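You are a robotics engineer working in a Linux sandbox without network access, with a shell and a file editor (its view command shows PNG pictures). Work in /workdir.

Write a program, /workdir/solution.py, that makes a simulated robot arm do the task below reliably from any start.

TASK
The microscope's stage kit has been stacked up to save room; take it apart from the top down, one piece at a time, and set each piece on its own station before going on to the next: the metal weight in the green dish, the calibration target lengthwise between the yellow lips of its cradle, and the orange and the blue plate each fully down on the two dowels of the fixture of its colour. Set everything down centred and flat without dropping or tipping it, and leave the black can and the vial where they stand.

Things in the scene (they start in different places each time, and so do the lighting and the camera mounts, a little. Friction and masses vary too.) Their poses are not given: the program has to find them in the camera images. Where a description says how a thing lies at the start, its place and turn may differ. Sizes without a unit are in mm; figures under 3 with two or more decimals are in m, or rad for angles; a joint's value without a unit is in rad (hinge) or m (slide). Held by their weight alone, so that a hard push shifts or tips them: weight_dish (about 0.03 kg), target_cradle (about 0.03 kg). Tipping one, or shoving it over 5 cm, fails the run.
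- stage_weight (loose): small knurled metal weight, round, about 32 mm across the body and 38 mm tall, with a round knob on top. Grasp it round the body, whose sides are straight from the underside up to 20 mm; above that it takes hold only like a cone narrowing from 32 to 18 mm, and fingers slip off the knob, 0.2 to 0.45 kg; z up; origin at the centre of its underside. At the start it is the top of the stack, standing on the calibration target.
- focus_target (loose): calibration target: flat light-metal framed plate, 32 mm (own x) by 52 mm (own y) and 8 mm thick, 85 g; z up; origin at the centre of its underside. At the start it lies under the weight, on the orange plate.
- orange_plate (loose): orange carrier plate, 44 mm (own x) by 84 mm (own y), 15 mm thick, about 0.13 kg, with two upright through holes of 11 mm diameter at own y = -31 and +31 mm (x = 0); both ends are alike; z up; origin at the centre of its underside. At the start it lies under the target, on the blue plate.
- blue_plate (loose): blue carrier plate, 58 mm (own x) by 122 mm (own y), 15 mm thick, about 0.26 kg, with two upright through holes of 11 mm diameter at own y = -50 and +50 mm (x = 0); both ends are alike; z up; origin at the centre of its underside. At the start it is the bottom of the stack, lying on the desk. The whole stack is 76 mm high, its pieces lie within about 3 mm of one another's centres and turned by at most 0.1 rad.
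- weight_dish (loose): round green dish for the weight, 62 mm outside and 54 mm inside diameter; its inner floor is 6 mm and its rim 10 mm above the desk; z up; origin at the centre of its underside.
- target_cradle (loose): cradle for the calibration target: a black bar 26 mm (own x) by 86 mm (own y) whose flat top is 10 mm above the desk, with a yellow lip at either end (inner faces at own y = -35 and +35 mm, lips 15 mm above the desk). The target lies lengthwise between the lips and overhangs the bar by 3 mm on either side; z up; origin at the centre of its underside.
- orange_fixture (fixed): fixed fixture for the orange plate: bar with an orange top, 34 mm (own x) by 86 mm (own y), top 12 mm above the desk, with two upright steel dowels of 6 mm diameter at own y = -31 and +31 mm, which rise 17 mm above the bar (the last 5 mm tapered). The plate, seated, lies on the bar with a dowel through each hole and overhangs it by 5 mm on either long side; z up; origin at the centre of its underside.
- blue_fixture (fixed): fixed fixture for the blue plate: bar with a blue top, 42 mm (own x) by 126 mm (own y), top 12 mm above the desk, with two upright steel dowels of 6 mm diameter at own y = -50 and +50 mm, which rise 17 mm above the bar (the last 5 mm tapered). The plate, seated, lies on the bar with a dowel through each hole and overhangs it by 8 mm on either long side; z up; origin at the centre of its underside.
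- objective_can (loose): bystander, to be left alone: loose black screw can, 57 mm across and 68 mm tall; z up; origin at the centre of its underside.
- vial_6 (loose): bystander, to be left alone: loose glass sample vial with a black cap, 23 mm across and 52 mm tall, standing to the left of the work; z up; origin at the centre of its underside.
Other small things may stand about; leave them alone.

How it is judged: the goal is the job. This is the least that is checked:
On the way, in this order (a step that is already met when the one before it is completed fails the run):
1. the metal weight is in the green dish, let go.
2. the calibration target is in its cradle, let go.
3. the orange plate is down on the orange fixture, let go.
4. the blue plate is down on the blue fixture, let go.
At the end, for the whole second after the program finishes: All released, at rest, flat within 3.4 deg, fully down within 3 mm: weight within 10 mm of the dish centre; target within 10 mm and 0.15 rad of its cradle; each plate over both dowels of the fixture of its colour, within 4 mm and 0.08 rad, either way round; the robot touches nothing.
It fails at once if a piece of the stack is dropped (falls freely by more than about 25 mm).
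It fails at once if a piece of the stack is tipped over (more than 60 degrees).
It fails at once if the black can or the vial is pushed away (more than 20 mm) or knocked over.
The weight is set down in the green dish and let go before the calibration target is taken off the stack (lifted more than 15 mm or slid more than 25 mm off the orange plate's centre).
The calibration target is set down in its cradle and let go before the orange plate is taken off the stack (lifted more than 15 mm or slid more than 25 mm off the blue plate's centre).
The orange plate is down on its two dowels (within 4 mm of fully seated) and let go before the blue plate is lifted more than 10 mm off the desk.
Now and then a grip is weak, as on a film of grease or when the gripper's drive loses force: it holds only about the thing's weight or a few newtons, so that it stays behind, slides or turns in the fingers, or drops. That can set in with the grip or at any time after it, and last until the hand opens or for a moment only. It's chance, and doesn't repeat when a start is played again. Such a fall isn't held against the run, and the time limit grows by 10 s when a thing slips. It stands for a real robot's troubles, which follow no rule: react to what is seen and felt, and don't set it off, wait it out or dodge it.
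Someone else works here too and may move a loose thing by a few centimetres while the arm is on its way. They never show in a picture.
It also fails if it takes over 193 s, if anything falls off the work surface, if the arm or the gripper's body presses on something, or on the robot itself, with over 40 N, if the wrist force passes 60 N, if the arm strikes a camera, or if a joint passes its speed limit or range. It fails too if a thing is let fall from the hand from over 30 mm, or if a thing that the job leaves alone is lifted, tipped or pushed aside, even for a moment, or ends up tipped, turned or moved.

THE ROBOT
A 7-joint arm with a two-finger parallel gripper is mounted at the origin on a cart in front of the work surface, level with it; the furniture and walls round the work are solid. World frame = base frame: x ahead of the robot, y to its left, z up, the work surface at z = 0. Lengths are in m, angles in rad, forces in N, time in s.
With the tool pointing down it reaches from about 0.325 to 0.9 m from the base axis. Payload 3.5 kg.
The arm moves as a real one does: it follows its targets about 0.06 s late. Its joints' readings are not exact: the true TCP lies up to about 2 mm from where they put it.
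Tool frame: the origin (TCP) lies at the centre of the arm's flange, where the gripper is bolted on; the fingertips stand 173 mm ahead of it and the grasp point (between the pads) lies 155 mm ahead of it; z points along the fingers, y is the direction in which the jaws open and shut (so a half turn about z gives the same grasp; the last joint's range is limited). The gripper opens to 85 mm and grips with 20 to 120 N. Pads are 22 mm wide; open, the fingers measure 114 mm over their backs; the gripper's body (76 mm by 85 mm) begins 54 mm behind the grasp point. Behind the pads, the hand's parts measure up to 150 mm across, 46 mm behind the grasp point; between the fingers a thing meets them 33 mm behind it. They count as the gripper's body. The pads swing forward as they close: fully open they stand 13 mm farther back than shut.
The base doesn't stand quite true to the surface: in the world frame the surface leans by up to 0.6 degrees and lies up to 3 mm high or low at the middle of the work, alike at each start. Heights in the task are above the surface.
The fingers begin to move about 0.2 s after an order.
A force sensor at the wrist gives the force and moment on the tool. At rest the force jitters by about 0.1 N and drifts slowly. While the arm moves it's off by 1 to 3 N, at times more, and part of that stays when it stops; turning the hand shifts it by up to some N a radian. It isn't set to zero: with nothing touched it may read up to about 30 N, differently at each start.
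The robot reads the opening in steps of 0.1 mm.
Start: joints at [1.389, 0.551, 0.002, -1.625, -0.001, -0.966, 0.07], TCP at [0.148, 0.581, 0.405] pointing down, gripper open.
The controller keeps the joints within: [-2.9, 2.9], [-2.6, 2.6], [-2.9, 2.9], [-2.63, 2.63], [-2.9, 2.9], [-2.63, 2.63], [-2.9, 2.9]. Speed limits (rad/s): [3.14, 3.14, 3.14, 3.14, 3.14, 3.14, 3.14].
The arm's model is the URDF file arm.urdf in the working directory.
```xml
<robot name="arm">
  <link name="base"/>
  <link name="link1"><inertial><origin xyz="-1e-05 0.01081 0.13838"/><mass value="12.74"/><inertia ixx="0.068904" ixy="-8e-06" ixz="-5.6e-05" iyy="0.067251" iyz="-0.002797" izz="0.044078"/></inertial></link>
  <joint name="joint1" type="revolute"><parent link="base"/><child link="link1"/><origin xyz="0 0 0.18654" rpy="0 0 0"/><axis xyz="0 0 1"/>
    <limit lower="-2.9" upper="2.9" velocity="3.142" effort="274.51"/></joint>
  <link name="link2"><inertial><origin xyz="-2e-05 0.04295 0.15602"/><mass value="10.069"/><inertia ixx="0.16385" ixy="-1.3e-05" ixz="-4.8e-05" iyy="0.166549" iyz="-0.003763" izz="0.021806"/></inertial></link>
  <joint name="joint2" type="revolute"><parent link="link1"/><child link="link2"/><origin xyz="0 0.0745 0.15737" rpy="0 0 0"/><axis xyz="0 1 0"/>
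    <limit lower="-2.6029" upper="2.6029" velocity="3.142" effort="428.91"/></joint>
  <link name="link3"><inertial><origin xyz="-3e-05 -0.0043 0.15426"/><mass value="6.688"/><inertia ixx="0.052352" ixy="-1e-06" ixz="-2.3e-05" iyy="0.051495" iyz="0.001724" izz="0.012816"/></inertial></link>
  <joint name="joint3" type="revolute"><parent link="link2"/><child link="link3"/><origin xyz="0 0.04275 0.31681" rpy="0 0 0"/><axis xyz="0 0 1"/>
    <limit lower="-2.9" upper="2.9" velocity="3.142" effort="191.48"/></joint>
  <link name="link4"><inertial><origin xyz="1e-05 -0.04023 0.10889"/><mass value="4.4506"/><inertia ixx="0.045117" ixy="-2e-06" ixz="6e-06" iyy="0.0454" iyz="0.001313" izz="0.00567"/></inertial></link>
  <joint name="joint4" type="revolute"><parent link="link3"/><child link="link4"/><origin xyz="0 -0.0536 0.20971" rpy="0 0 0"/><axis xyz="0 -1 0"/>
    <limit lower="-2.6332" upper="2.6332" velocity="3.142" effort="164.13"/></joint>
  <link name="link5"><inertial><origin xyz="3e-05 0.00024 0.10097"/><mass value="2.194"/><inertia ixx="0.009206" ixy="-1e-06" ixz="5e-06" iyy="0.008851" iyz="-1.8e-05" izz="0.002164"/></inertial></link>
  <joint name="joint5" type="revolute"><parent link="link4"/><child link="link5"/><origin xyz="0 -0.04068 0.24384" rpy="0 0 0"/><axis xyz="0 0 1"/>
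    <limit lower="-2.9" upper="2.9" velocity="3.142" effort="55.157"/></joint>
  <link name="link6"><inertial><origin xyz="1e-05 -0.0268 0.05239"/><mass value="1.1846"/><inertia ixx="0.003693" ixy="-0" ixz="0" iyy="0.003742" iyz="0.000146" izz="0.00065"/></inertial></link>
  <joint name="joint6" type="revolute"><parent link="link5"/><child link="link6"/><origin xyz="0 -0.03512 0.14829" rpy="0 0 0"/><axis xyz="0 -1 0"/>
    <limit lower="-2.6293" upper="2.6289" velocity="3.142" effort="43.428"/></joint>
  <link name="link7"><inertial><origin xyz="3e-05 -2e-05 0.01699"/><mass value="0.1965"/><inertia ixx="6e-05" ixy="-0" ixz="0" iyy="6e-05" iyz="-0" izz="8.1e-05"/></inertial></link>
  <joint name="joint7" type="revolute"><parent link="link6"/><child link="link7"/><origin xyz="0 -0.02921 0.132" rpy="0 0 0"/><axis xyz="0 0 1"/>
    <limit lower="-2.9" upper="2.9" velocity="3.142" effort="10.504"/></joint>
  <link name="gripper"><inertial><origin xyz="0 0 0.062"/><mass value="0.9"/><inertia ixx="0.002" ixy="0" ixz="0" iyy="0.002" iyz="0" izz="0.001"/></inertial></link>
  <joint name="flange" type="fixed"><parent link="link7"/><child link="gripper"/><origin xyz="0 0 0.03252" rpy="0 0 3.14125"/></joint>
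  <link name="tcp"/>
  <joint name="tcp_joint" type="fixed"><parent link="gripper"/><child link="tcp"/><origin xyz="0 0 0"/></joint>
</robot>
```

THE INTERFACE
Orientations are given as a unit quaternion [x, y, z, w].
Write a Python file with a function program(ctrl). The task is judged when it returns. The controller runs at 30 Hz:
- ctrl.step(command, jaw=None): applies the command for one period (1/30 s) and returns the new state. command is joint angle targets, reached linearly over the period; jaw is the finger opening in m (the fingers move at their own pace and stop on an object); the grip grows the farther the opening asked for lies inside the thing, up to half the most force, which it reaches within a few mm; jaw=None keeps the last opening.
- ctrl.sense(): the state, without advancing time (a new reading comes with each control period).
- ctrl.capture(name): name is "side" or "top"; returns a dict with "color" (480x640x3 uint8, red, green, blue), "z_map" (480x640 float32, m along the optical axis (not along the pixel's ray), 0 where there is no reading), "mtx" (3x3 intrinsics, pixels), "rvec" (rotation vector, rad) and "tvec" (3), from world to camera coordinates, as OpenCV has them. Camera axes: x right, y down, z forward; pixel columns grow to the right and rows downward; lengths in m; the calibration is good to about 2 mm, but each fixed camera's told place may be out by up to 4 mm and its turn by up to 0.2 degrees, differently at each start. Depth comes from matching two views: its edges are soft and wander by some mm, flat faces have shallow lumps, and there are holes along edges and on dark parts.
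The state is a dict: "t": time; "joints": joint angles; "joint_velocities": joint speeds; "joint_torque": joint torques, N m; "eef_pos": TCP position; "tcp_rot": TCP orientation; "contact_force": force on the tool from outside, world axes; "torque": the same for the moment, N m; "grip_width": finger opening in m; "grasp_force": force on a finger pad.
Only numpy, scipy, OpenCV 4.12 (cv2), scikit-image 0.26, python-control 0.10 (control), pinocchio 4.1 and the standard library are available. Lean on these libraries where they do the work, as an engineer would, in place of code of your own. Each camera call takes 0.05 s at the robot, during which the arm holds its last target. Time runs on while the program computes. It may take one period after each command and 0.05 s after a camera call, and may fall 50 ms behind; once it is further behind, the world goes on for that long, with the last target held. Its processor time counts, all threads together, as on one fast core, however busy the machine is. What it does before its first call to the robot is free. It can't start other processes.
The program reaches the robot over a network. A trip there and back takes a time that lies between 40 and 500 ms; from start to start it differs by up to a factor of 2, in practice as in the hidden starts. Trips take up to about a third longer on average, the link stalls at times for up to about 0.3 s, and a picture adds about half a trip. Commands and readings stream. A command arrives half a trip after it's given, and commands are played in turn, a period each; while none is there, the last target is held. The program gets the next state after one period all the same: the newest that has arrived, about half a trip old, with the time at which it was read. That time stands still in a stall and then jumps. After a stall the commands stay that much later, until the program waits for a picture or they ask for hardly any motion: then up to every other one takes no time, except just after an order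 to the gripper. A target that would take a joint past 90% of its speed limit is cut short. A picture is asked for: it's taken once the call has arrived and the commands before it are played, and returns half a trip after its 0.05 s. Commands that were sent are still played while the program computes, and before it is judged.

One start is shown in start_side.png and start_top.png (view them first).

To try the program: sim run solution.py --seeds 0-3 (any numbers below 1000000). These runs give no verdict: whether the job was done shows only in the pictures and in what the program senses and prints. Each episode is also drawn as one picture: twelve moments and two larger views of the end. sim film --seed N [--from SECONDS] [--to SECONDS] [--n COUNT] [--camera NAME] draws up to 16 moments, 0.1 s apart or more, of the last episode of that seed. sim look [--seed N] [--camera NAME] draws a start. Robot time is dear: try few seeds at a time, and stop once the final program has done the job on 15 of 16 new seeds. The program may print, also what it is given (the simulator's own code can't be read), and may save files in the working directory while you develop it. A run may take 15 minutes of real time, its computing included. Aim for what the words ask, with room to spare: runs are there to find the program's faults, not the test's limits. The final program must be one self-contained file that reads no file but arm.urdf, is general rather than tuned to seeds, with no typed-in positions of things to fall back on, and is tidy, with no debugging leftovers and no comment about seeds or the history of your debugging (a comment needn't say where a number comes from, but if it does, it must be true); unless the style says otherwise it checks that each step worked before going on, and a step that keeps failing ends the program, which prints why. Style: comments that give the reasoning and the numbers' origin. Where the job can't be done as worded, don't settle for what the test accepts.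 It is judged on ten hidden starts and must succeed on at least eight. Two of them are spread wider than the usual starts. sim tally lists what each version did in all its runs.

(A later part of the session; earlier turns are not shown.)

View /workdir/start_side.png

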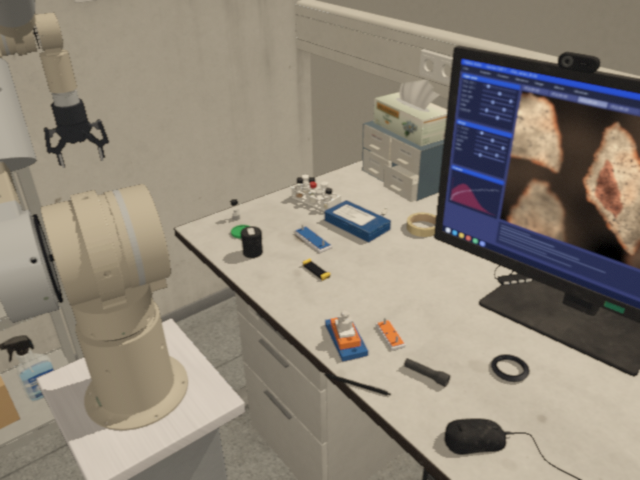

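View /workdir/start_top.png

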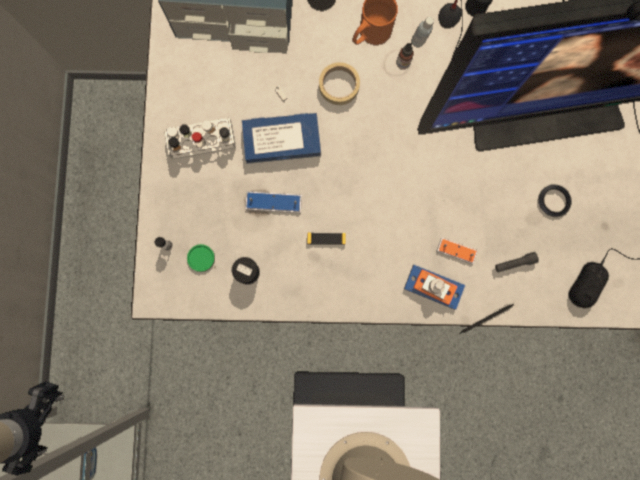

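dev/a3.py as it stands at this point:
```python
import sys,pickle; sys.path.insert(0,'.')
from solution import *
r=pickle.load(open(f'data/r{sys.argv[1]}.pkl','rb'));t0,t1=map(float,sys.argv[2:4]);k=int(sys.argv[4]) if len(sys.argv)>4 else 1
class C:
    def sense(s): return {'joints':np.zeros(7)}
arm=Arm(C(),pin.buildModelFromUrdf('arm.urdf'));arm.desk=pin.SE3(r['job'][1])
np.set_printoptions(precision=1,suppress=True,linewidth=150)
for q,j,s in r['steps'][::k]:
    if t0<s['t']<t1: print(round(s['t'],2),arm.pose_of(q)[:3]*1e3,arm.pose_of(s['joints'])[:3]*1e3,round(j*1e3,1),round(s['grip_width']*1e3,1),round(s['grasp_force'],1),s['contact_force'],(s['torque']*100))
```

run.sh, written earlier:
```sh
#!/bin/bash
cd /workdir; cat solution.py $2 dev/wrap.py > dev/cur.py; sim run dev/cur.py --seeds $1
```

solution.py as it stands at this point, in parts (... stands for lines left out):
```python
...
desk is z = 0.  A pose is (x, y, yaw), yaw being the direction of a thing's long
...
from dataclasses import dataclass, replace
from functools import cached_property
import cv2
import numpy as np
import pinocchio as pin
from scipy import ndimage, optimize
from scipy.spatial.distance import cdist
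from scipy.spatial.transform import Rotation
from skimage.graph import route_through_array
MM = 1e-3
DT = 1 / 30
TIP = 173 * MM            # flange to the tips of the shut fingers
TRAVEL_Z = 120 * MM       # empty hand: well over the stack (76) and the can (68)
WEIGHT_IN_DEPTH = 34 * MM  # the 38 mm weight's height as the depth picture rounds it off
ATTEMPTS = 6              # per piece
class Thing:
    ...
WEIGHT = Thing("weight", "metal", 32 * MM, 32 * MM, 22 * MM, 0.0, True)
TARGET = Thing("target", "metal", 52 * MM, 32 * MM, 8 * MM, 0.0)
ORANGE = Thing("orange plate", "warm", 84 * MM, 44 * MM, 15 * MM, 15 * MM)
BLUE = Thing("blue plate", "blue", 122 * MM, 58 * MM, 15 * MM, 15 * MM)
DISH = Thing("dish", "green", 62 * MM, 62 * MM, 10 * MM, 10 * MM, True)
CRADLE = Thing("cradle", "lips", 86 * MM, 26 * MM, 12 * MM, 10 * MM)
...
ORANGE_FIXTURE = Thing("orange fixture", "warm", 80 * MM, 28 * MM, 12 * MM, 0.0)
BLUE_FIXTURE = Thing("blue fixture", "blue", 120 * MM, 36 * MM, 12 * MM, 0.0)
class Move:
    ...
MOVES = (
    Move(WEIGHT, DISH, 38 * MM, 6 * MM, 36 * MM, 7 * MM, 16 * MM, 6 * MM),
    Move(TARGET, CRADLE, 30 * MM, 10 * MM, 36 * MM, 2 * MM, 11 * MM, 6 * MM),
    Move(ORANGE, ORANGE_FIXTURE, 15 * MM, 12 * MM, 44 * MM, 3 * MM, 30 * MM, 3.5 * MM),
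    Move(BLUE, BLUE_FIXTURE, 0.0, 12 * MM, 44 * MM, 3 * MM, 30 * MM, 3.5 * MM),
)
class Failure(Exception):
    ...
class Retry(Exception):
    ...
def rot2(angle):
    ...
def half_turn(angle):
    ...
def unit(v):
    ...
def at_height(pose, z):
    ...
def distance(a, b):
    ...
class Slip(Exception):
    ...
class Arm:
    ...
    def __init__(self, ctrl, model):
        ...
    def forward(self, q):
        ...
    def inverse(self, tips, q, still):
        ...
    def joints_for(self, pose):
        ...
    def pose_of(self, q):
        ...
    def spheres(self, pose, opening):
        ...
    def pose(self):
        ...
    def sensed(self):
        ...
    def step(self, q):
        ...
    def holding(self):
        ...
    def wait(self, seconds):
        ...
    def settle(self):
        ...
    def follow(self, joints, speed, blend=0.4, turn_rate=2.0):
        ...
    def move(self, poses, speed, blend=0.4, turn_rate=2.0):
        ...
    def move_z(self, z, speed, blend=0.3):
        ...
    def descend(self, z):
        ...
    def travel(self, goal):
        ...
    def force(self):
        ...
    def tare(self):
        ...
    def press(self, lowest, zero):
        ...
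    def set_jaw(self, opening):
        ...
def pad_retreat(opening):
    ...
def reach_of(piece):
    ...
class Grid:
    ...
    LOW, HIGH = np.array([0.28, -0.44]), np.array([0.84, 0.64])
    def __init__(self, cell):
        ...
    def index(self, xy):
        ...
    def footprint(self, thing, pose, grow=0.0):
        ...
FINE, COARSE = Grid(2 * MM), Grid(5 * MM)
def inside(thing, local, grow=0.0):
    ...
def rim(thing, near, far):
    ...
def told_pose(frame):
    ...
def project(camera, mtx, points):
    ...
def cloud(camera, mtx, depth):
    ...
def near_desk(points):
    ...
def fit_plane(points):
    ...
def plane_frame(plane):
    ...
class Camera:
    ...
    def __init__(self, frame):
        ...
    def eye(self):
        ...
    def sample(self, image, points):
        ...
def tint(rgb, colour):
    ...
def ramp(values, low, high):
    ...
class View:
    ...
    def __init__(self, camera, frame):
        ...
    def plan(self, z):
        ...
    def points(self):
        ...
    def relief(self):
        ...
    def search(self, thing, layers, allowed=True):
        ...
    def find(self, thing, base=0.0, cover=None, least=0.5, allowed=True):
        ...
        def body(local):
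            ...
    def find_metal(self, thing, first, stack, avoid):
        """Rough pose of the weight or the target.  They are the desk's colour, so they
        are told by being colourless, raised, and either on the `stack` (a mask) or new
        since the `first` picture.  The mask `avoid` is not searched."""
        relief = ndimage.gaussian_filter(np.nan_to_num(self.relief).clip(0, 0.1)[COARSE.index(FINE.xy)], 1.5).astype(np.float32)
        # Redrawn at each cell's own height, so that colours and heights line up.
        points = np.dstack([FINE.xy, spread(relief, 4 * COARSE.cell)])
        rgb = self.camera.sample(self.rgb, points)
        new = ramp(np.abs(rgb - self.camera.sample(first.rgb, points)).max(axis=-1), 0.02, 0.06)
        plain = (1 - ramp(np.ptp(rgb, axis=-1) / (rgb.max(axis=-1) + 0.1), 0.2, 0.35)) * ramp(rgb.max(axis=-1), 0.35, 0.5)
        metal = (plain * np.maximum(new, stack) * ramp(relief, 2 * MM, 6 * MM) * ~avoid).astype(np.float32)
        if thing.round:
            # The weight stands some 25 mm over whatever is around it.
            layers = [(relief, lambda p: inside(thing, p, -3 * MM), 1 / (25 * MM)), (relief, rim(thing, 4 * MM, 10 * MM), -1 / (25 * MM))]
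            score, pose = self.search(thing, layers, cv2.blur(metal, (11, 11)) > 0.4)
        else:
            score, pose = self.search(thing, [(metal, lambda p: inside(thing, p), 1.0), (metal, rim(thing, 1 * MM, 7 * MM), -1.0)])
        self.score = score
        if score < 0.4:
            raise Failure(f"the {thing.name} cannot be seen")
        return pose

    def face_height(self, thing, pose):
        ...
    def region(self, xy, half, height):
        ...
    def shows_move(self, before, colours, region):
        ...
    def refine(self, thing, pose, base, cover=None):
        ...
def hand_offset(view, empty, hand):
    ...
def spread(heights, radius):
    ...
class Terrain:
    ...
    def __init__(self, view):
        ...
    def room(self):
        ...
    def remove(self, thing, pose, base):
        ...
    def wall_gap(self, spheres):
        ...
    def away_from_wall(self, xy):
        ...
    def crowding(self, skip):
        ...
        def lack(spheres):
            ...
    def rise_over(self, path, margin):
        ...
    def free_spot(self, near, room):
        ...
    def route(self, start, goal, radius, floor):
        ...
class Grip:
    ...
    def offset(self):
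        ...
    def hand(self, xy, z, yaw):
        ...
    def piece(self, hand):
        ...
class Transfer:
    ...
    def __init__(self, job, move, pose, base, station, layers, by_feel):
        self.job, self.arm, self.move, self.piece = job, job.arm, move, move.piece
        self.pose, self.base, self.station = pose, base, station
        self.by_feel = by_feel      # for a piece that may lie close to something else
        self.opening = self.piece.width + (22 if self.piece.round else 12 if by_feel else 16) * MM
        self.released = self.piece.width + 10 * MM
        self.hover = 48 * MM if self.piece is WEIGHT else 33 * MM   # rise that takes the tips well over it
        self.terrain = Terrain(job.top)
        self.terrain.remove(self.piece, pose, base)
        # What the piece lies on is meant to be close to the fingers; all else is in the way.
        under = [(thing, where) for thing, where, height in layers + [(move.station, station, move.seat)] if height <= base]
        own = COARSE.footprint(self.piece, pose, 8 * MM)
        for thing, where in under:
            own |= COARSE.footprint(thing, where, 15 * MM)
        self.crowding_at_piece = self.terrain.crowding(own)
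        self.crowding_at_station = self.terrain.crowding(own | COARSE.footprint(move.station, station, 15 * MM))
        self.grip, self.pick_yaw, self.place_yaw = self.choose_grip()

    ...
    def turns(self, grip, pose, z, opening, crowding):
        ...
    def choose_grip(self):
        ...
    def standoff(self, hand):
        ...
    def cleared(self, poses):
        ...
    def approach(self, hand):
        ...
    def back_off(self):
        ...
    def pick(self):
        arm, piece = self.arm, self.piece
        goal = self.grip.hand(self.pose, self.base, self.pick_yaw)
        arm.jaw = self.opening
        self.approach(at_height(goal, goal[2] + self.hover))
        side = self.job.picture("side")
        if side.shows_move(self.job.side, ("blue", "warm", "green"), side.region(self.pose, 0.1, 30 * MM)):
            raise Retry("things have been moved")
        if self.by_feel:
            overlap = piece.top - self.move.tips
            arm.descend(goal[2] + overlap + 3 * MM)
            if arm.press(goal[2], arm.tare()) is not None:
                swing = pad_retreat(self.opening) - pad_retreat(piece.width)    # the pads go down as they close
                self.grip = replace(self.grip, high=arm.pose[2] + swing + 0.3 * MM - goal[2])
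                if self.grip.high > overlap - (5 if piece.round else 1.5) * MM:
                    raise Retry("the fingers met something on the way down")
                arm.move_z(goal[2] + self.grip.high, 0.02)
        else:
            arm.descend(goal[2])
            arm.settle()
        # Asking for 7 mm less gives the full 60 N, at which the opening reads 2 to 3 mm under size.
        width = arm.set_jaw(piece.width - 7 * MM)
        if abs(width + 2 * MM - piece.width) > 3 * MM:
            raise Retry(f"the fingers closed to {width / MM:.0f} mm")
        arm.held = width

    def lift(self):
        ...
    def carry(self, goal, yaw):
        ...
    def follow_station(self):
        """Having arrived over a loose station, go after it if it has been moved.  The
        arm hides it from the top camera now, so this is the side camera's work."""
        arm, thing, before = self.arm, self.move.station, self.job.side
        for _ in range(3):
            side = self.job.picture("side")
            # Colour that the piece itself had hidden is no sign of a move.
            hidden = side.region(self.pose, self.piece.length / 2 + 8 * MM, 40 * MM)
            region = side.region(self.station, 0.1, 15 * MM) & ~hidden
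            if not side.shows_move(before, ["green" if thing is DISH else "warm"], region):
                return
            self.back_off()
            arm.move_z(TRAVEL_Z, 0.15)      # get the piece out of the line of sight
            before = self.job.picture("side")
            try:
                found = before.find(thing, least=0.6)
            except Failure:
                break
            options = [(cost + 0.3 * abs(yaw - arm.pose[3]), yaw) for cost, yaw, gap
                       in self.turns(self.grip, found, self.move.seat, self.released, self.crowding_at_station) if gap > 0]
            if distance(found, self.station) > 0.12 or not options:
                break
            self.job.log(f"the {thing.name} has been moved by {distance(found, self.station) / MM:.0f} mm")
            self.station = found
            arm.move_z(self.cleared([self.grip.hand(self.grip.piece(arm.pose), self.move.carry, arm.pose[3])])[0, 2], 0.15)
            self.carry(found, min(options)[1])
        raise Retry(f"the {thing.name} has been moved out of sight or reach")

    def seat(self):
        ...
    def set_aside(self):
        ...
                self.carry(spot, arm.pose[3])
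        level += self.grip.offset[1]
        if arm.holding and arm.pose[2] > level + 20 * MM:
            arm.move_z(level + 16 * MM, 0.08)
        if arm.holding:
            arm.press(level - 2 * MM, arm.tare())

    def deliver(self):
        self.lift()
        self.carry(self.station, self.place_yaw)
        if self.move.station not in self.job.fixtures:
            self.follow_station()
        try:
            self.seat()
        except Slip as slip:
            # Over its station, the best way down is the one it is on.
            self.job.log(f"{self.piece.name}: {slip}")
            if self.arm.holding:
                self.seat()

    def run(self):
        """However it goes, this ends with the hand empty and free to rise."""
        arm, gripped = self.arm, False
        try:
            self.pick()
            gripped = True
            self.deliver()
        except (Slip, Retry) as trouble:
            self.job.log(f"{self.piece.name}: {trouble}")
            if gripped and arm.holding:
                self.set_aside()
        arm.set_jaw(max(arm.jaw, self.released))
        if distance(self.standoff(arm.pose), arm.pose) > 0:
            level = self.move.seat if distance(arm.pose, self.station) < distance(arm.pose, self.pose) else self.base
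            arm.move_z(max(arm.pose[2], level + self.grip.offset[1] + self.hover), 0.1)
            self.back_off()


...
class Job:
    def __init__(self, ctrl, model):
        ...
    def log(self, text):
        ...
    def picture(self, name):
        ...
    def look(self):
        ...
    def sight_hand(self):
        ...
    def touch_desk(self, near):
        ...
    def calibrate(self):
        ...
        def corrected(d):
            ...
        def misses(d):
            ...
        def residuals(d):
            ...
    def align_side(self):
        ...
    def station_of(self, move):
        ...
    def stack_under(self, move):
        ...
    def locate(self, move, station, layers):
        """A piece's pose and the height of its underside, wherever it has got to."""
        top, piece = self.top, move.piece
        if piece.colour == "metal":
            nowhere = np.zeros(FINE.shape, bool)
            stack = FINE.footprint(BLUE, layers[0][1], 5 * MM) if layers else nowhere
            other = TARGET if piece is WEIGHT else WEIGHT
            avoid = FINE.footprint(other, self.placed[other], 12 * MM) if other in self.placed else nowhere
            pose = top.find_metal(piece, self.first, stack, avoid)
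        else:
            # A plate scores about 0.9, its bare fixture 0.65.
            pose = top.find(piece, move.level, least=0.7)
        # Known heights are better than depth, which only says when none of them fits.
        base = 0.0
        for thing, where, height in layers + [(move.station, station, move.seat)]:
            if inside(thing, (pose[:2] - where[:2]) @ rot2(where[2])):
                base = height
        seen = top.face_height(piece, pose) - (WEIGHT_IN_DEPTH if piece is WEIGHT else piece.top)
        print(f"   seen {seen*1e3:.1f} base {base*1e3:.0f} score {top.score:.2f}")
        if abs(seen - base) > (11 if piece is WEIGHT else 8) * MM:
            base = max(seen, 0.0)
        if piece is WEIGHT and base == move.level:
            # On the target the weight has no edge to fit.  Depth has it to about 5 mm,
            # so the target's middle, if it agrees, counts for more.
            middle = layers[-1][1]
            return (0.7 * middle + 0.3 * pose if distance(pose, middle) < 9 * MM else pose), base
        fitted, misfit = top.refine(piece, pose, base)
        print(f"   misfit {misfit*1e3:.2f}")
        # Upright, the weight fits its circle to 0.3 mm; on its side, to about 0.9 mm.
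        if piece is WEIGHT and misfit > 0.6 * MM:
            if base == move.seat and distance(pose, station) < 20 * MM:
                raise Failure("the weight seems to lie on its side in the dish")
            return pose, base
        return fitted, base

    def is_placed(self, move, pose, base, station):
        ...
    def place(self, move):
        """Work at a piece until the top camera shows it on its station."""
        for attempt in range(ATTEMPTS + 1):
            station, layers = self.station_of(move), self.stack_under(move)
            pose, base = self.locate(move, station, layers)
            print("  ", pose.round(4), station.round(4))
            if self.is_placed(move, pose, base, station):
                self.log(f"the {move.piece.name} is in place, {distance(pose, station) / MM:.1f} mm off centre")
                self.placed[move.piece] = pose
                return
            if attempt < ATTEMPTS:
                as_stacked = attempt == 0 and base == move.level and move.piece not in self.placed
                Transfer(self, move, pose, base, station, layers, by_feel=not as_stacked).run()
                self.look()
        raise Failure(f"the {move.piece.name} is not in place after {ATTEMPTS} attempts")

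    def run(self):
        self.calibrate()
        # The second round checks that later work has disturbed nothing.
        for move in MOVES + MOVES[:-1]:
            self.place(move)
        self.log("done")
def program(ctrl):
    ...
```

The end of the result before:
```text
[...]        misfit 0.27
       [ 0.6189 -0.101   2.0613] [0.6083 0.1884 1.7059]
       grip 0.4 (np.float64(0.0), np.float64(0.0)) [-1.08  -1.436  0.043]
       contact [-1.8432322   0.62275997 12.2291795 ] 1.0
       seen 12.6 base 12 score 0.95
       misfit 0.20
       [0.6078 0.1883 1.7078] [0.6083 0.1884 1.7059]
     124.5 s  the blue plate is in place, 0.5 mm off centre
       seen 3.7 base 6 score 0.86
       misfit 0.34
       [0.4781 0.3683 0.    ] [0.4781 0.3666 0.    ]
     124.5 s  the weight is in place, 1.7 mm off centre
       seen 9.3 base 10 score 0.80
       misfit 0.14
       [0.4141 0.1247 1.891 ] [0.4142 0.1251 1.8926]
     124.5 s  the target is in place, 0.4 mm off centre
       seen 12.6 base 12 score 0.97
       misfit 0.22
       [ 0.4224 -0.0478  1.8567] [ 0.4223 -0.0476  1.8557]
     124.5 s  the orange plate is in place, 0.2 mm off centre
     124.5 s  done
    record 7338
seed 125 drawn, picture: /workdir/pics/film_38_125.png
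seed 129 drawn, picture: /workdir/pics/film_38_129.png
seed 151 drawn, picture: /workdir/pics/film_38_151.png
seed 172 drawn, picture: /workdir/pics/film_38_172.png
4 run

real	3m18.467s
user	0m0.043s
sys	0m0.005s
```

```bash
cd /workdir; python dev/a3.py 5569 45 49.5 4; echo; python dev/a3.py 5569 62.7 64.5 3; echo; python dev/a3.py 7338 77 81 4; sim film --seed 125 --from 73 --to 84 --n 8
```

View /workdir/pics/film_38_125.png

```text
45.06 [520.2 -44.9  46.9] [520.4 -45.   46.8] 25.0 29.1 59.3 [ 3.2  6.7 -7.3] [44.5 28.7 33.2]
45.18 [519.9 -44.9  46.9] [520.3 -44.7  47.4] 25.0 29.1 59.3 [ 2.5  7.3 -7.8] [47.7 29.4 31.3]
45.33 [517.2 -45.1  47.1] [520.  -44.8  47. ] 25.0 29.1 59.3 [ 2.6  7.1 -8.3] [45.6 30.1 31.8]
45.45 [508.8 -45.6  47.4] [520.1 -44.6  46.7] 25.0 29.1 59.3 [ 2.9  7.1 -7.8] [45.7 22.3 33.8]
45.58 [494.8 -46.3  47.5] [514.4 -45.1  46.5] 25.0 29.1 59.3 [ 3.   8.5 -8.8] [42.9 28.9 33.2]
45.72 [478.3 -47.   47.5] [502.5 -46.7  47.5] 25.0 29.0 54.5 [ 1.7  7.8 -8.7] [39.8 34.6 33.2]
45.85 [470.6 -47.3  47.4] [486.2 -46.9  47.9] 25.0 28.0 59.2 [ 3.8  7.9 -8.9] [36.9 38.1 31.9]
45.98 [469.2 -47.3  47.5] [470.7 -48.3  48.3] 25.0 28.0 59.2 [ 1.7  7.4 -8.3] [27.  52.2 28.5]
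46.12 [459.5 -47.2  47.3] [470.6 -47.7  48.3] 25.0 28.0 59.2 [ 3.4  7.2 -8.5] [30.9 37.9 30.8]
46.25 [443.7 -47.2  46.1] [468.2 -47.2  47.8] 25.0 28.0 59.2 [ 4.7  8.5 -7.2] [26.2 32.2 31.1]
46.38 [435.3 -47.2  45. ] [450.9 -46.8  46.2] 25.0 28.0 59.2 [ 3.3  8.2 -8.7] [26.8 44.3 30. ]
46.52 [434.3 -47.2  44.7] [436.1 -47.1  45.2] 25.0 28.0 59.2 [ 1.6  6.8 -8.1] [28.3 52.3 27.5]
46.65 [434.3 -47.2  42.8] [434.6 -46.8  45. ] 25.0 28.0 59.2 [ 2.6  7.2 -8.1] [27.4 43.6 30.5]
46.78 [434.4 -47.2  34.1] [434.9 -46.8  44.7] 25.0 28.0 59.2 [ 2.8  7.6 -7.8] [28.6 44.7 29.5]
46.92 [434.4 -47.2  24.1] [436.2 -47.3  40.2] 25.0 28.0 59.2 [ 2.7  8.2 -8. ] [25.  40.9 30.7]
47.05 [434.3 -47.2  20. ] [434.7 -47.2  28. ] 25.0 28.0 59.2 [ 3.1  7.4 -7.6] [30.1 45.8 29.8]
47.18 [434.3 -47.2  19.9] [433.3 -47.6  19.3] 25.0 28.0 59.2 [ 2.2  7.9 -8.9] [30.2 45.9 30.1]
47.32 [434.3 -47.2  19.9] [433.9 -47.5  19.2] 25.0 28.0 59.2 [ 3.   7.4 -7.7] [28.8 41.4 30.6]
47.45 [434.3 -47.2  19.9] [434.5 -47.2  20. ] 25.0 28.0 59.2 [ 3.   7.3 -8. ] [27.8 40.8 30.2]
47.58 [434.3 -47.2  18.9] [434.5 -47.2  20.1] 25.0 28.0 59.2 [ 2.6  7.3 -7.9] [28.  42.5 29.6]
47.72 [434.3 -47.2  18.7] [434.7 -47.2  20.1] 25.0 28.0 59.2 [ 2.3  7.5 -7.9] [27.7 44.7 27.7]
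47.85 [434.3 -47.2  17.9] [434.6 -47.   19. ] 25.0 28.0 59.2 [ 2.4  7.1 -8.6] [29.5 43.7 28.7]
47.98 [434.3 -47.2  17.5] [434.6 -47.   18.8] 25.0 28.0 59.2 [ 2.4  7.1 -8. ] [27.4 44.1 29.5]
48.12 [434.3 -47.2  16.6] [434.3 -47.1  17.5] 25.0 28.0 59.2 [ 2.8  7.2 -8.3] [28.4 44.3 28.9]
48.26 [434.3 -47.2  15.9] [434.4 -47.1  17.3] 25.0 28.0 59.2 [ 2.6  7.2 -7.9] [27.9 42.7 30.3]
48.38 [434.3 -47.2  15.1] [434.3 -47.1  15.9] 25.0 28.0 59.2 [ 3.   7.4 -7.8] [29.2 43.6 30.3]
48.52 [434.3 -47.2  14.2] [434.3 -47.2  15.7] 25.0 28.0 59.2 [ 2.6  7.6 -7.7] [28.5 41.5 29.9]
48.63 [434.3 -47.2  13.5] [434.4 -47.1  14.6] 25.0 28.0 59.2 [ 2.1  7.6 -8.1] [28.5 43.1 31.6]
48.63 [434.3 -47.2  13.2] [434.4 -47.1  14.6] 25.0 28.0 59.2 [ 2.1  7.6 -8.1] [28.5 43.1 31.6]
48.92 [434.3 -47.2  12.9] [434.2 -47.2  14. ] 25.0 28.0 59.2 [ 2.7  7.4 -8.1] [28. 42. 29.]
49.05 [434.3 -47.2  12.6] [434.5 -47.2  13.9] 25.0 28.0 59.2 [ 3.   7.6 -7.7] [27. 41. 30.]
49.17 [434.3 -47.2  11.7] [434.2 -47.2  13.1] 25.0 28.0 59.2 [ 2.7  7.5 -7.9] [28.  43.5 29.4]
49.32 [434.3 -47.2  11.1] [434.2 -47.2  12.4] 25.0 28.0 59.2 [ 2.8  7.3 -8.1] [26.7 45.2 29.5]
49.45 [434.3 -47.2  10.4] [434.3 -47.2  11.5] 25.0 28.0 59.2 [ 2.8  7.5 -8.2] [29.  44.6 29.6]

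62.8 [437.8 -50.9  22.5] [437.6 -50.9  16.8] 25.0 29.3 59.3 [ 2.8  7.5 -8.3] [28.6 41.6 31.2]
62.89 [437.8 -50.9  30.2] [437.  -51.   17.1] 25.0 29.3 59.3 [ 2.4  8.  -8.5] [30.1 43.3 31.8]
62.99 [437.8 -50.9  37. ] [436.4 -51.3  21.5] 25.0 29.3 59.3 [ 1.8  7.1 -9.1] [28.8 46.  27.8]
63.09 [437.8 -50.9  39.7] [437.4 -51.2  30.5] 25.0 29.3 59.3 [ 2.1  7.6 -9.1] [29.9 43.8 30. ]
63.19 [437.8 -50.9  39.9] [438.5 -50.8  38.6] 25.0 30.8 21.2 [ 2.7  7.3 -7.9] [27.3 42.3 28.6]
63.29 [437.6 -50.9  39.9] [438.8 -50.5  41.4] 25.0 28.3 59.1 [ 2.9  7.5 -7.4] [27.5 41.4 29.4]
63.39 [437.5 -50.9  39.8] [438.1 -50.8  40.6] 25.0 28.2 59.2 [ 2.8  7.4 -8.6] [27.6 43.6 28.7]
63.49 [437.6 -50.9  38. ] [437.8 -50.9  40. ] 25.0 28.0 59.2 [ 2.6  7.4 -8.2] [30.1 42.8 29.7]
63.59 [437.6 -50.9  31.9] [437.7 -51.1  40. ] 25.0 28.0 59.2 [ 3.   7.2 -8. ] [28.2 43.6 28.9]
63.7 [437.6 -50.9  24.5] [438.4 -50.9  38.3] 25.0 28.0 59.2 [ 3.1  7.4 -7.9] [28.5 42.  29.7]
63.79 [437.5 -50.9  20.5] [438.6 -50.7  32.2] 25.0 28.0 59.2 [ 2.8  6.2 -8. ] [27.3 41.9 31.4]
63.89 [437.5 -50.9  19.9] [437.2 -50.9  23.3] 25.0 28.0 59.2 [ 2.7  6.8 -9.5] [29.3 44.7 30.5]
63.99 [437.5 -50.9  19.9] [436.2 -51.3  18.5] 25.0 28.0 59.2 [ 2.8  7.2 -9.1] [29.4 45.  29.6]
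64.1 [437.5 -50.9  19.9] [436.9 -51.2  19. ] 25.0 28.0 59.2 [ 2.7  7.2 -7.9] [28.6 41.4 29.8]
64.19 [437.5 -50.9  19.9] [437.4 -51.   19.7] 25.0 28.0 59.2 [ 2.8  7.1 -8. ] [26.7 41.8 28.7]
64.3 [437.5 -50.9  19.9] [437.7 -50.8  20. ] 25.0 28.0 59.2 [ 2.5  7.3 -8.5] [29.3 44.3 29.5]
64.39 [437.5 -50.9  18.9] [437.6 -50.9  20. ] 25.0 28.0 59.2 [ 2.8  7.4 -8.5] [27.8 44.5 30.9]
64.49 [437.5 -50.9  18.6] [437.6 -50.9  20. ] 25.0 28.0 59.2 [ 2.6  7.3 -8.3] [27.5 45.3 29.1]

77.1 [515.8 -68.6  44.4] [555.6 -93.7  44.9] 37.0 42.4 62.4 [-1.7 -4.8 -2.6] [ 4.3  2.7 -4.8]
77.22 [492.3 -57.1  44.4] [534.2 -82.2  45.2] 37.0 42.4 62.4 [-1.4 -3.4 -2.4] [ 9.9 -0.6 -4.9]
77.37 [466.7 -51.4  44.3] [511.1 -66.4  45.3] 37.0 42.4 62.4 [-1.4 -5.3 -1.9] [15.9 -1.2 -4.4]
77.49 [442.1 -49.3  44.4] [489.2 -56.   45.4] 37.0 42.4 62.4 [-1.2 -3.6 -3. ] [16.7 -3.2 -4.3]
77.63 [426.5 -48.1  44.5] [461.9 -51.   45.5] 37.0 42.4 62.4 [-0.5 -1.8 -0.6] [15.2 -1.4 -4. ]
77.76 [422.5 -47.7  44.6] [439.  -49.7  45.8] 37.0 43.2 31.3 [-2.  -5.1 -2.8] [11.6  5.3 -3.8]
77.9 [422.3 -47.6  44.6] [424.9 -48.7  46. ] 37.0 43.2 29.8 [-2.3 -4.5 -2.1] [13.5  7.7 -4.1]
78.03 [423.7 -47.5  44.5] [423.8 -48.2  45.5] 37.0 43.2 29.8 [-1.4 -4.6 -2.3] [12.2 -1.7 -2.6]
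78.16 [433.6 -45.3  44.5] [423.6 -48.   45.1] 37.0 43.2 29.8 [-1.4 -4.3 -2.2] [12.3  0.1 -3.7]
78.29 [454.3 -38.8  44.4] [423.9 -47.7  44.7] 37.0 43.2 29.8 [-3.1 -3.8 -2.5] [10.7  7.5 -3.8]
78.43 [475.9 -30.5  44.4] [436.8 -44.7  44.6] 37.0 43.2 29.8 [-3.4 -6.1 -1.3] [ 8.1  6.1 -3.5]
78.56 [487.6 -25.9  44.5] [458.5 -37.5  44.3] 37.0 43.2 29.8 [-1.3 -4.6 -2.1] [12.2 -2.  -4.3]
78.69 [490.  -25.   44.6] [480.4 -28.7  44. ] 37.0 43.2 29.8 [-0.4 -4.2 -2.7] [16.7 -9.8 -2.3]
78.83 [490.  -25.   43.7] [489.6 -24.6  43.8] 37.0 43.2 29.8 [-0.4 -3.6 -1.8] [13.7 -7.7 -3.6]
78.95 [490.1 -25.   36.5] [489.4 -24.8  44. ] 37.0 43.2 29.8 [-1.9 -4.4 -2.2] [11.4  1.3 -5.4]
79.09 [490.1 -25.   25.9] [489.8 -24.9  43.7] 37.0 43.2 29.8 [-2.5 -3.9 -1.9] [13.2  2.4 -1.9]
79.23 [490. -25.  18.] [491.  -24.9  35.1] 37.0 43.2 29.8 [-1.5 -4.9 -1.3] [10.  -2.9 -3.9]
79.36 [490.  -25.   16.6] [489.5 -24.9  23.5] 37.0 43.2 29.8 [-0.9 -3.7 -2.7] [12.  0. -3.]
79.49 [490.  -25.   16.6] [488.8 -24.9  15.7] 37.0 43.2 29.8 [-0.8 -3.8 -2.4] [10.2  0.1 -1.9]
79.62 [490.  -25.   16.6] [489.7 -24.9  15.9] 37.0 43.2 29.8 [-0.7 -4.1 -1.8] [12.2 -3.2 -3.7]
79.76 [490.  -25.   16.6] [490.2 -24.9  16.7] 37.0 43.2 29.8 [-1.1 -4.4 -1.9] [12.9 -1.8 -3.2]
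79.87 [490.  -25.   15.3] [490.2 -24.9  16.7] 37.0 43.2 29.8 [-1.3 -4.4 -2.1] [12.2 -1.4 -3. ]
80.03 [490.  -25.   15.3] [490.3 -24.9  16.7] 37.0 43.2 29.8 [-1.5 -4.7 -2. ] [12.8 -0.9 -3. ]
80.16 [490.  -25.   15.1] [490.7 -25.   16.3] 37.0 43.2 29.8 [-1.3 -4.7 -1.8] [11.9 -2.2 -3.2]
80.29 [490.  -25.   14.1] [490.1 -25.1  15.5] 37.0 43.2 29.8 [-1.2 -4.5 -2. ] [12.7  0.8 -4. ]
80.42 [490. -25.  14.] [490.2 -25.1  15.3] 37.0 43.2 29.8 [-1.2 -4.4 -2. ] [11.8 -0.8 -3.1]
80.56 [490. -25.  13.] [489.8 -25.   14. ] 37.0 43.2 29.8 [-1.6 -4.3 -2.1] [11.4 -1.1 -3.7]
80.68 [490.  -25.   12.5] [489.9 -25.   13.9] 37.0 43.2 29.8 [-1.5 -4.3 -2. ] [11.1 -1.8 -3.3]
80.83 [490. -25.  12.] [490.1 -25.   13. ] 37.0 43.2 29.8 [-1.2 -4.5 -2. ] [12.2 -2.  -3.7]
80.97 [490.  -25.   10.8] [489.8 -25.1  12.2] 37.0 43.2 29.8 [-1.8 -4.  -2. ] [12.  -1.4 -4.9]
picture: /workdir/pics/part_4_125.png
```

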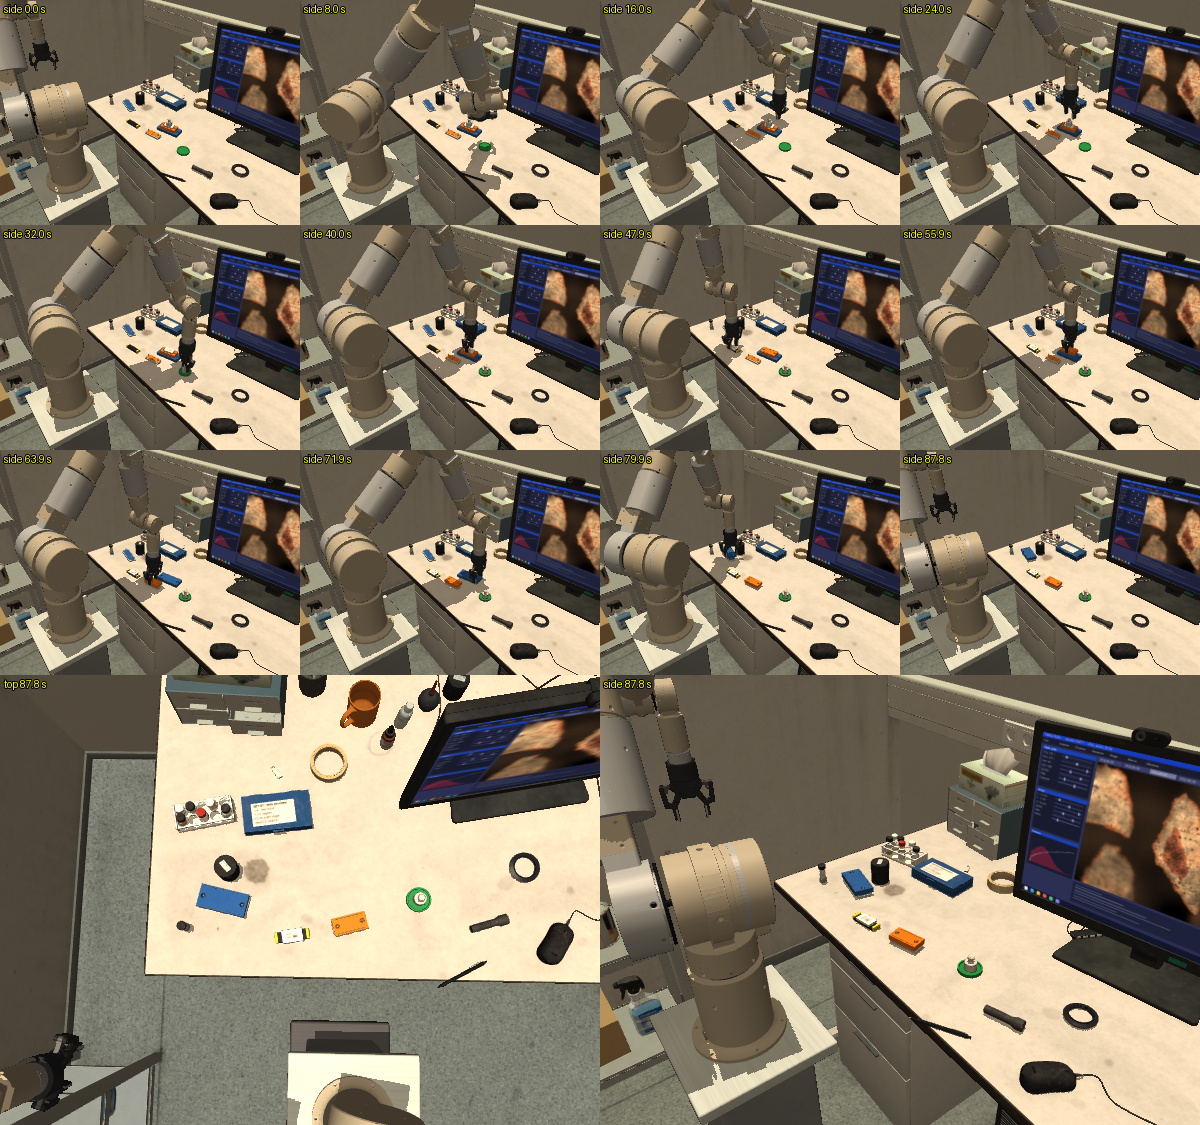

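```bash
cd /workdir; python - <<'E'
s=open('solution.py').read()
def rep(a,b):
    global s
    assert s.count(a)==1,(a,s.count(a)); s=s.replace(a,b)
def cut(a,b,new):
    global s
    i=s.index(a);j=s.index(b,i);s=s[:i]+new+s[j:]
cut("    def deliver(self):","    def run(self):",'''    def deliver(self):
        arm = self.arm
        self.lift()
        try:
            self.carry(self.station, self.place_yaw)
            if self.move.station not in self.job.fixtures:
                self.follow_station()
            self.seat()
        except Slip as slip:
            # With the piece still in hand and all but there, its station is the nearest place for it.
            left = distance(self.grip.piece(arm.pose), self.station)
            if not arm.holding or left > 30 * MM:
                raise
            self.job.log(f"{self.piece.name}: {slip} over its station")
            if left > 0.2 * MM and self.grip.piece(arm.pose)[2] > self.move.carry - 1 * MM:
                self.carry(self.station, self.place_yaw)
            self.seat()

''')
rep("            self.station = found\n","            self.station, self.place_yaw = found, min(options)[1]\n")
rep("self.carry(found, min(options)[1])","self.carry(self.station, self.place_yaw)")
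rep('''        # Upright, the weight fits its circle to 0.3 mm; on its side, to about 0.9 mm.
        if piece is WEIGHT and misfit > 0.6 * MM:
            if base == move.seat and distance(pose, station) < 20 * MM:
''','''        # Upright, the weight fits its circle to 0.35 mm; on its side it is lower and fits to 0.9 mm.
        if piece is WEIGHT and misfit > 0.65 * MM:
            if base == move.seat and distance(pose, station) < 20 * MM and seen < base - 2 * MM:
''')
open('solution.py','w').write(s)
E
cat > dev/inject2.py <<'E'

# ---- development only: stale first look (dish moves unseen), and fixtures believed 5.5 mm off for the first try
_look=Job.look;_n={'k':0}
def _l(self):
    _n['k']+=1
    if _n['k']==1: self.arm.travel(self.park);return
    _look(self)
Job.look=_l
_init=Transfer.__init__;_seen=set()
def _i(self,job,move,pose,base,station,layers,by_feel):
    if move.station in job.fixtures and move not in _seen:
        _seen.add(move);station=station+(np.array([.0055,.001,0]) if move.piece is ORANGE else np.array([-.004,.0045,0]))
    _init(self,job,move,pose,base,station,layers,by_feel)
Transfer.__init__=_i
E
cat > dev/inject3.py <<'E'

# ---- development only: set each plate down flush beside its fixture, and the target beside its cradle, once
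_del=Transfer.deliver;_seen=set()
def _d(self):
    if self.piece is WEIGHT or self.piece in _seen: return _del(self)
    _seen.add(self.piece);self.lift();st=self.station
    off={TARGET:.036,ORANGE:.0425,BLUE:.054}[self.piece];n=rot2(st[2])[:,1];n=n if n[0]<0 else -n
    self.carry(st[:2]+off*n,self.place_yaw);self.arm.move_z(.02,.05);self.arm.press(-.002,self.arm.tare())
Transfer.deliver=_d
E
dev/run.sh 2 dev/inject2.py | grep -v "gain 0\|seen\|misfit"; dev/run.sh 6 dev/inject3.py | grep -v "gain 0\|misfit"
```

```text
seed 2: ran (113.92 s, 7.61 s of it while the program computed)
  peaks (forces smoothed over 0.04 s; joint_speed as a share of its limit): {'wrist_N': 28.65, 'joint_speed': 0.65}; upsets: ['weight_dish was moved 19 mm at 4.9 s']
  printed:
      22.0 s  camera fitted to the hand within 0.3 mm
       [0.5846 0.3202 0.9323] [ 0.4219 -0.128   0.    ]
       grip 0.1 (0.0, np.float64(0.0)) [0.501 0.229 0.243]
       gain 129
      35.5 s  the dish has been moved by 19 mm
       contact [-0.72254828  2.11328543 14.07235053] 2.4
       [ 0.4397 -0.1361  0.    ] [ 0.4386 -0.1371  0.    ]
      45.2 s  the weight is in place, 1.5 mm off centre
       [0.5848 0.3196 1.334 ] [ 0.5857 -0.0723  1.327 ]
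       grip 0.2 (np.float64(0.0), np.float64(0.0)) [1.334 1.327 0.074]
       contact [0.01581406 0.17401953 1.60529844] 1.6
       [ 0.5861 -0.072   1.3293] [ 0.5857 -0.0724  1.3255]
      61.1 s  the target is in place, 0.5 mm off centre
       [0.5834 0.3193 1.3173] [0.4315 0.0907 1.262 ]
       grip 0.2 (np.float64(0.0), np.float64(0.0)) [1.317 1.262 0.274]
       contact [-1.03453584  1.1639897  10.98805711] 17.9
       contact [-0.77426196  0.90420803  8.38402898] 18.4
       contact [-1.16102568  0.96567956  0.97852591] 17.0
       contact [-3.5872273  -5.1821772   0.98657879] 13.0
       contact [-8.13302273 -1.22605541 27.22623622] 1.8
       [0.4335 0.0918 1.2601] [0.4315 0.0907 1.262 ]
      86.5 s  the orange plate is in place, 2.3 mm off centre
       [0.5833 0.3208 1.3557] [0.4215 0.2872 1.2867]
       grip 0.2 (np.float64(0.0), np.float64(0.0)) [1.356 1.287 0.388]
       contact [-1.06976281  0.7222881   8.13314387] 18.1
       contact [-0.77580353  0.24459585  4.49643414] 18.3
       contact [-1.56175124  0.2570032  11.49072494] 17.7
       contact [-1.33838671 -0.02992728  7.89490345] 18.1
       contact [ 4.5606843  -4.54951851  3.41717624] 1.5
       [0.4202 0.289  1.2877] [0.4215 0.2872 1.2867]
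     111.2 s  the blue plate is in place, 2.2 mm off centre
       [ 0.4398 -0.1361  0.    ] [ 0.4386 -0.1371  0.    ]
     111.2 s  the weight is in place, 1.6 mm off centre
       [ 0.5861 -0.072   1.3244] [ 0.5857 -0.0724  1.3244]
     111.2 s  the target is in place, 0.6 mm off centre
       [0.4335 0.0919 1.2605] [0.4315 0.0907 1.262 ]
     111.2 s  the orange plate is in place, 2.3 mm off centre
     111.2 s  done
    record 3890
seed 2 drawn, picture: /workdir/pics/film_39_2.png
1 run
seed 6: ran (100.82 s, 11.16 s of it while the program computed)
  peaks (forces smoothed over 0.04 s; joint_speed as a share of its limit): {'wrist_N': 16.75, 'joint_speed': 0.64}
  printed:
      19.4 s  camera fitted to the hand within 0.3 mm
       seen 36.6 base 38 score 1.12
       [0.5479 0.1785 2.0573] [0.4655 0.0169 0.    ]
       grip 0.1 (0.0, np.float64(0.0)) [0.315 0.036 0.234]
       contact [-1.7671484   1.94699875 16.92903498] 0.7
       seen 8.4 base 6 score 0.94
       [0.467  0.0173 0.    ] [0.4655 0.0169 0.    ]
      35.4 s  the weight is in place, 1.5 mm off centre
       seen 31.0 base 30 score 0.72
       [0.547  0.1785 2.9361] [ 0.5615 -0.0774  1.8172]
       grip 0.5 (np.float64(0.0), np.float64(0.0)) [-0.205 -1.324  0.096]
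       seen -1.0 base 0 score 0.66
       [ 0.5268 -0.0866  1.8197] [ 0.5654 -0.0764  1.8206]
       grip 5.4 (np.float64(-0.008000000000000002), np.float64(0.0)) [-1.322 -1.321  0.1  ]
      55.7 s  target: the fingers met something on the way down
       seen -2.6 base 0 score 0.45
       [ 0.5267 -0.0866  1.8203] [ 0.5654 -0.0764  1.8194]
       grip 6.5 (np.float64(-0.008000000000000002), np.float64(-0.26)) [-1.321 -1.322  0.115]
      64.8 s  target: the fingers met something on the way down
       seen -0.8 base 0 score 0.56
       [ 0.5268 -0.0866  1.8222] [ 0.5645 -0.0761  1.8301]
       grip 7.1 (np.float64(-0.008000000000000002), np.float64(-0.26)) [-1.319 -1.312  0.114]
      74.8 s  target: the fingers met something on the way down
       seen -3.1 base 0 score 0.40
       [ 0.5267 -0.0866  1.8186] [ 0.5638 -0.0758  1.8322]
       grip 4.4 (np.float64(-0.012000000000000002), np.float64(-0.26)) [-1.323 -1.309  0.118]
      84.7 s  target: the fingers met something on the way down
       seen -0.2 base 0 score 0.57
       [ 0.5268 -0.0866  1.8159] [ 0.563  -0.0757  1.8404]
       grip 9.0 (np.float64(0.0), np.float64(-0.26)) [-1.326 -1.301  0.114]
      94.9 s  target: the fingers met something on the way down
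       seen -0.3 base 0 score 0.61
       [ 0.527  -0.0865  1.8088] [ 0.5626 -0.0755  1.8415]
    stopped: the target is not in place after 6 attempts
    record 3219
seed 6 drawn, picture: /workdir/pics/film_40_6.png
1 run
```

```bash
cd /workdir; python - <<'E'
s=open('solution.py').read()
def rep(a,b):
    global s
    assert s.count(a)==1,(a,s.count(a)); s=s.replace(a,b)
def cut(a,b,new):
    global s
    i=s.index(a);j=s.index(b,i);s=s[:i]+new+s[j:]
rep("ramp(relief, 2 * MM, 6 * MM)","ramp(relief, 1.5 * MM, 5 * MM)")
rep("        if score < 0.4:\n","        if score < 0.3:\n")
rep('''                    raise Retry("the fingers met''','''                    self.blocked = True
                    raise Retry("the fingers met''')
rep("        self.opening = self","        self.blocked = False        # set when the fingers find no room beside it\n        self.opening = self")
rep('''        for attempt in range(ATTEMPTS + 1):
''','''        blocked = False
        for attempt in range(ATTEMPTS + 1):
''')
cut("            if attempt < ATTEMPTS:",'        raise Failure(f"the {move.piece.name} is not','''            if attempt == ATTEMPTS:
                break
            if blocked and move.piece is TARGET:
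                # It alone is short enough to be taken by its ends, to where there is room.
                endwise = replace(move, piece=replace(TARGET, length=TARGET.width, width=TARGET.length), seat=0.0)
                pose[2] += np.pi / 2
                spot = np.r_[Terrain(self.top).free_spot(pose, 60 * MM), pose[2]]
                transfer = Transfer(self, endwise, pose, base, spot, layers, by_feel=True)
            else:
                as_stacked = attempt == 0 and base == move.level and move.piece not in self.placed
                transfer = Transfer(self, move, pose, base, station, layers, by_feel=not as_stacked)
            transfer.run()
            blocked = transfer.blocked and not blocked
            self.look()
''')
rep("layers + [(move.station, station, move.seat)] if height <= base]","layers + [(move.station, station, move.seat)] if 0 < height <= base]")
open('solution.py','w').write(s)
E
sed -i 's/if self.piece is WEIGHT or self.piece in _seen/if self.piece not in (TARGET,ORANGE) or self.piece in _seen/' dev/inject3.py; dev/run.sh 6 dev/inject3.py | grep -v "gain 0\|misfit"
```

```text
seed 6: ran (156.04 s, 12.17 s of it while the program computed)
  peaks (forces smoothed over 0.04 s; joint_speed as a share of its limit): {'wrist_N': 24.18, 'joint_speed': 0.64}
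  printed:
      19.4 s  camera fitted to the hand within 0.2 mm
       seen 36.1 base 38 score 1.13
       [0.5479 0.1791 2.0571] [0.4656 0.0169 0.    ]
       grip 0.1 (0.0, np.float64(0.0)) [0.316 0.036 0.23 ]
       contact [-1.824595    2.09691485 16.282781  ] 0.7
       seen 5.4 base 6 score 0.86
       [0.467  0.0169 0.    ] [0.4657 0.0169 0.    ]
      35.6 s  the weight is in place, 1.2 mm off centre
       seen 32.5 base 30 score 0.72
       [0.5469 0.1785 2.937 ] [ 0.5617 -0.0774  1.819 ]
       grip 0.5 (np.float64(0.0), np.float64(0.0)) [-0.205 -1.323  0.099]
       seen -0.0 base 0 score 0.58
       [ 0.5273 -0.0867  1.8151] [ 0.5658 -0.0764  1.8167]
       grip 0.7 (np.float64(-0.004000000000000001), np.float64(0.0)) [-1.326 -1.325  0.093]
      55.7 s  target: the fingers met something on the way down
       seen -1.5 base 0 score 0.54
       [ 0.5273 -0.0868  1.8118] [ 0.5658 -0.0763  1.8205]
       grip 0.1 (np.float64(0.0), np.float64(0.0)) [0.241 0.241 0.152]
       contact [-2.04497592  2.78504308 16.11706973] 0.5
       seen 0.6 base 0 score 0.71
       [ 0.5005 -0.095   1.8194] [ 0.5658 -0.0764  1.8187]
       grip 0.2 (np.float64(0.0), np.float64(0.0)) [-1.322 -1.323  0.096]
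       contact [-2.7775383   2.74330566 17.89241259] -0.0
       seen 9.8 base 10 score 0.68
       [ 0.5665 -0.0759  1.8189] [ 0.5658 -0.0763  1.8163]
      89.9 s  the target is in place, 0.8 mm off centre
       seen 16.3 base 15 score 0.96
       [0.5474 0.1801 2.8665] [0.6564 0.0102 1.4536]
       grip 0.7 (np.float64(0.0), np.float64(0.0)) [-0.275 -1.688  0.074]
       seen 0.1 base 0 score 0.92
       [0.6146 0.0148 1.4569] [0.6564 0.0102 1.4536]
       grip 3.4 (np.float64(0.0), np.float64(0.0)) [1.457 1.454 0.075]
     112.2 s  orange plate: the grip gave way
       seen 1.7 base 0 score 0.93
       [0.6147 0.0149 1.4555] [0.6564 0.0102 1.4536]
       grip 9.0 (np.float64(0.0), np.float64(0.0)) [1.456 1.454 0.078]
     131.9 s  orange plate: the grip gave way over its station
       contact [-0.75164156  0.90780839 10.39842614] -0.8
       seen 11.7 base 12 score 0.96
       [0.6564 0.0106 1.4549] [0.6564 0.0102 1.4536]
     135.9 s  the orange plate is in place, 0.5 mm off centre
       seen -0.4 base 0 score 0.95
       [0.5475 0.1801 2.8812] [ 0.4058 -0.12    1.4861]
       grip 0.6 (np.float64(0.0), np.float64(0.0)) [-0.26  -1.656  0.252]
       contact [0.44835141 1.81280303 9.75277476] 0.9
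       seen 13.2 base 12 score 0.94
       [ 0.4065 -0.1208  1.4865] [ 0.4058 -0.12    1.4861]
     153.3 s  the blue plate is in place, 1.1 mm off centre
       seen 6.0 base 6 score 0.90
       [0.4669 0.0169 0.    ] [0.4657 0.0169 0.    ]
     153.3 s  the weight is in place, 1.3 mm off centre
       seen 9.7 base 10 score 0.66
       [ 0.5665 -0.0759  1.8189] [ 0.5658 -0.0764  1.8181]
     153.3 s  the target is in place, 0.9 mm off centre
       seen 12.6 base 12 score 0.96
       [0.6564 0.0106 1.454 ] [0.6564 0.0102 1.4536]
     153.3 s  the orange plate is in place, 0.5 mm off centre
     153.3 s  done
    record 3219
seed 6 drawn, picture: /workdir/pics/film_41_6.png
1 run
```

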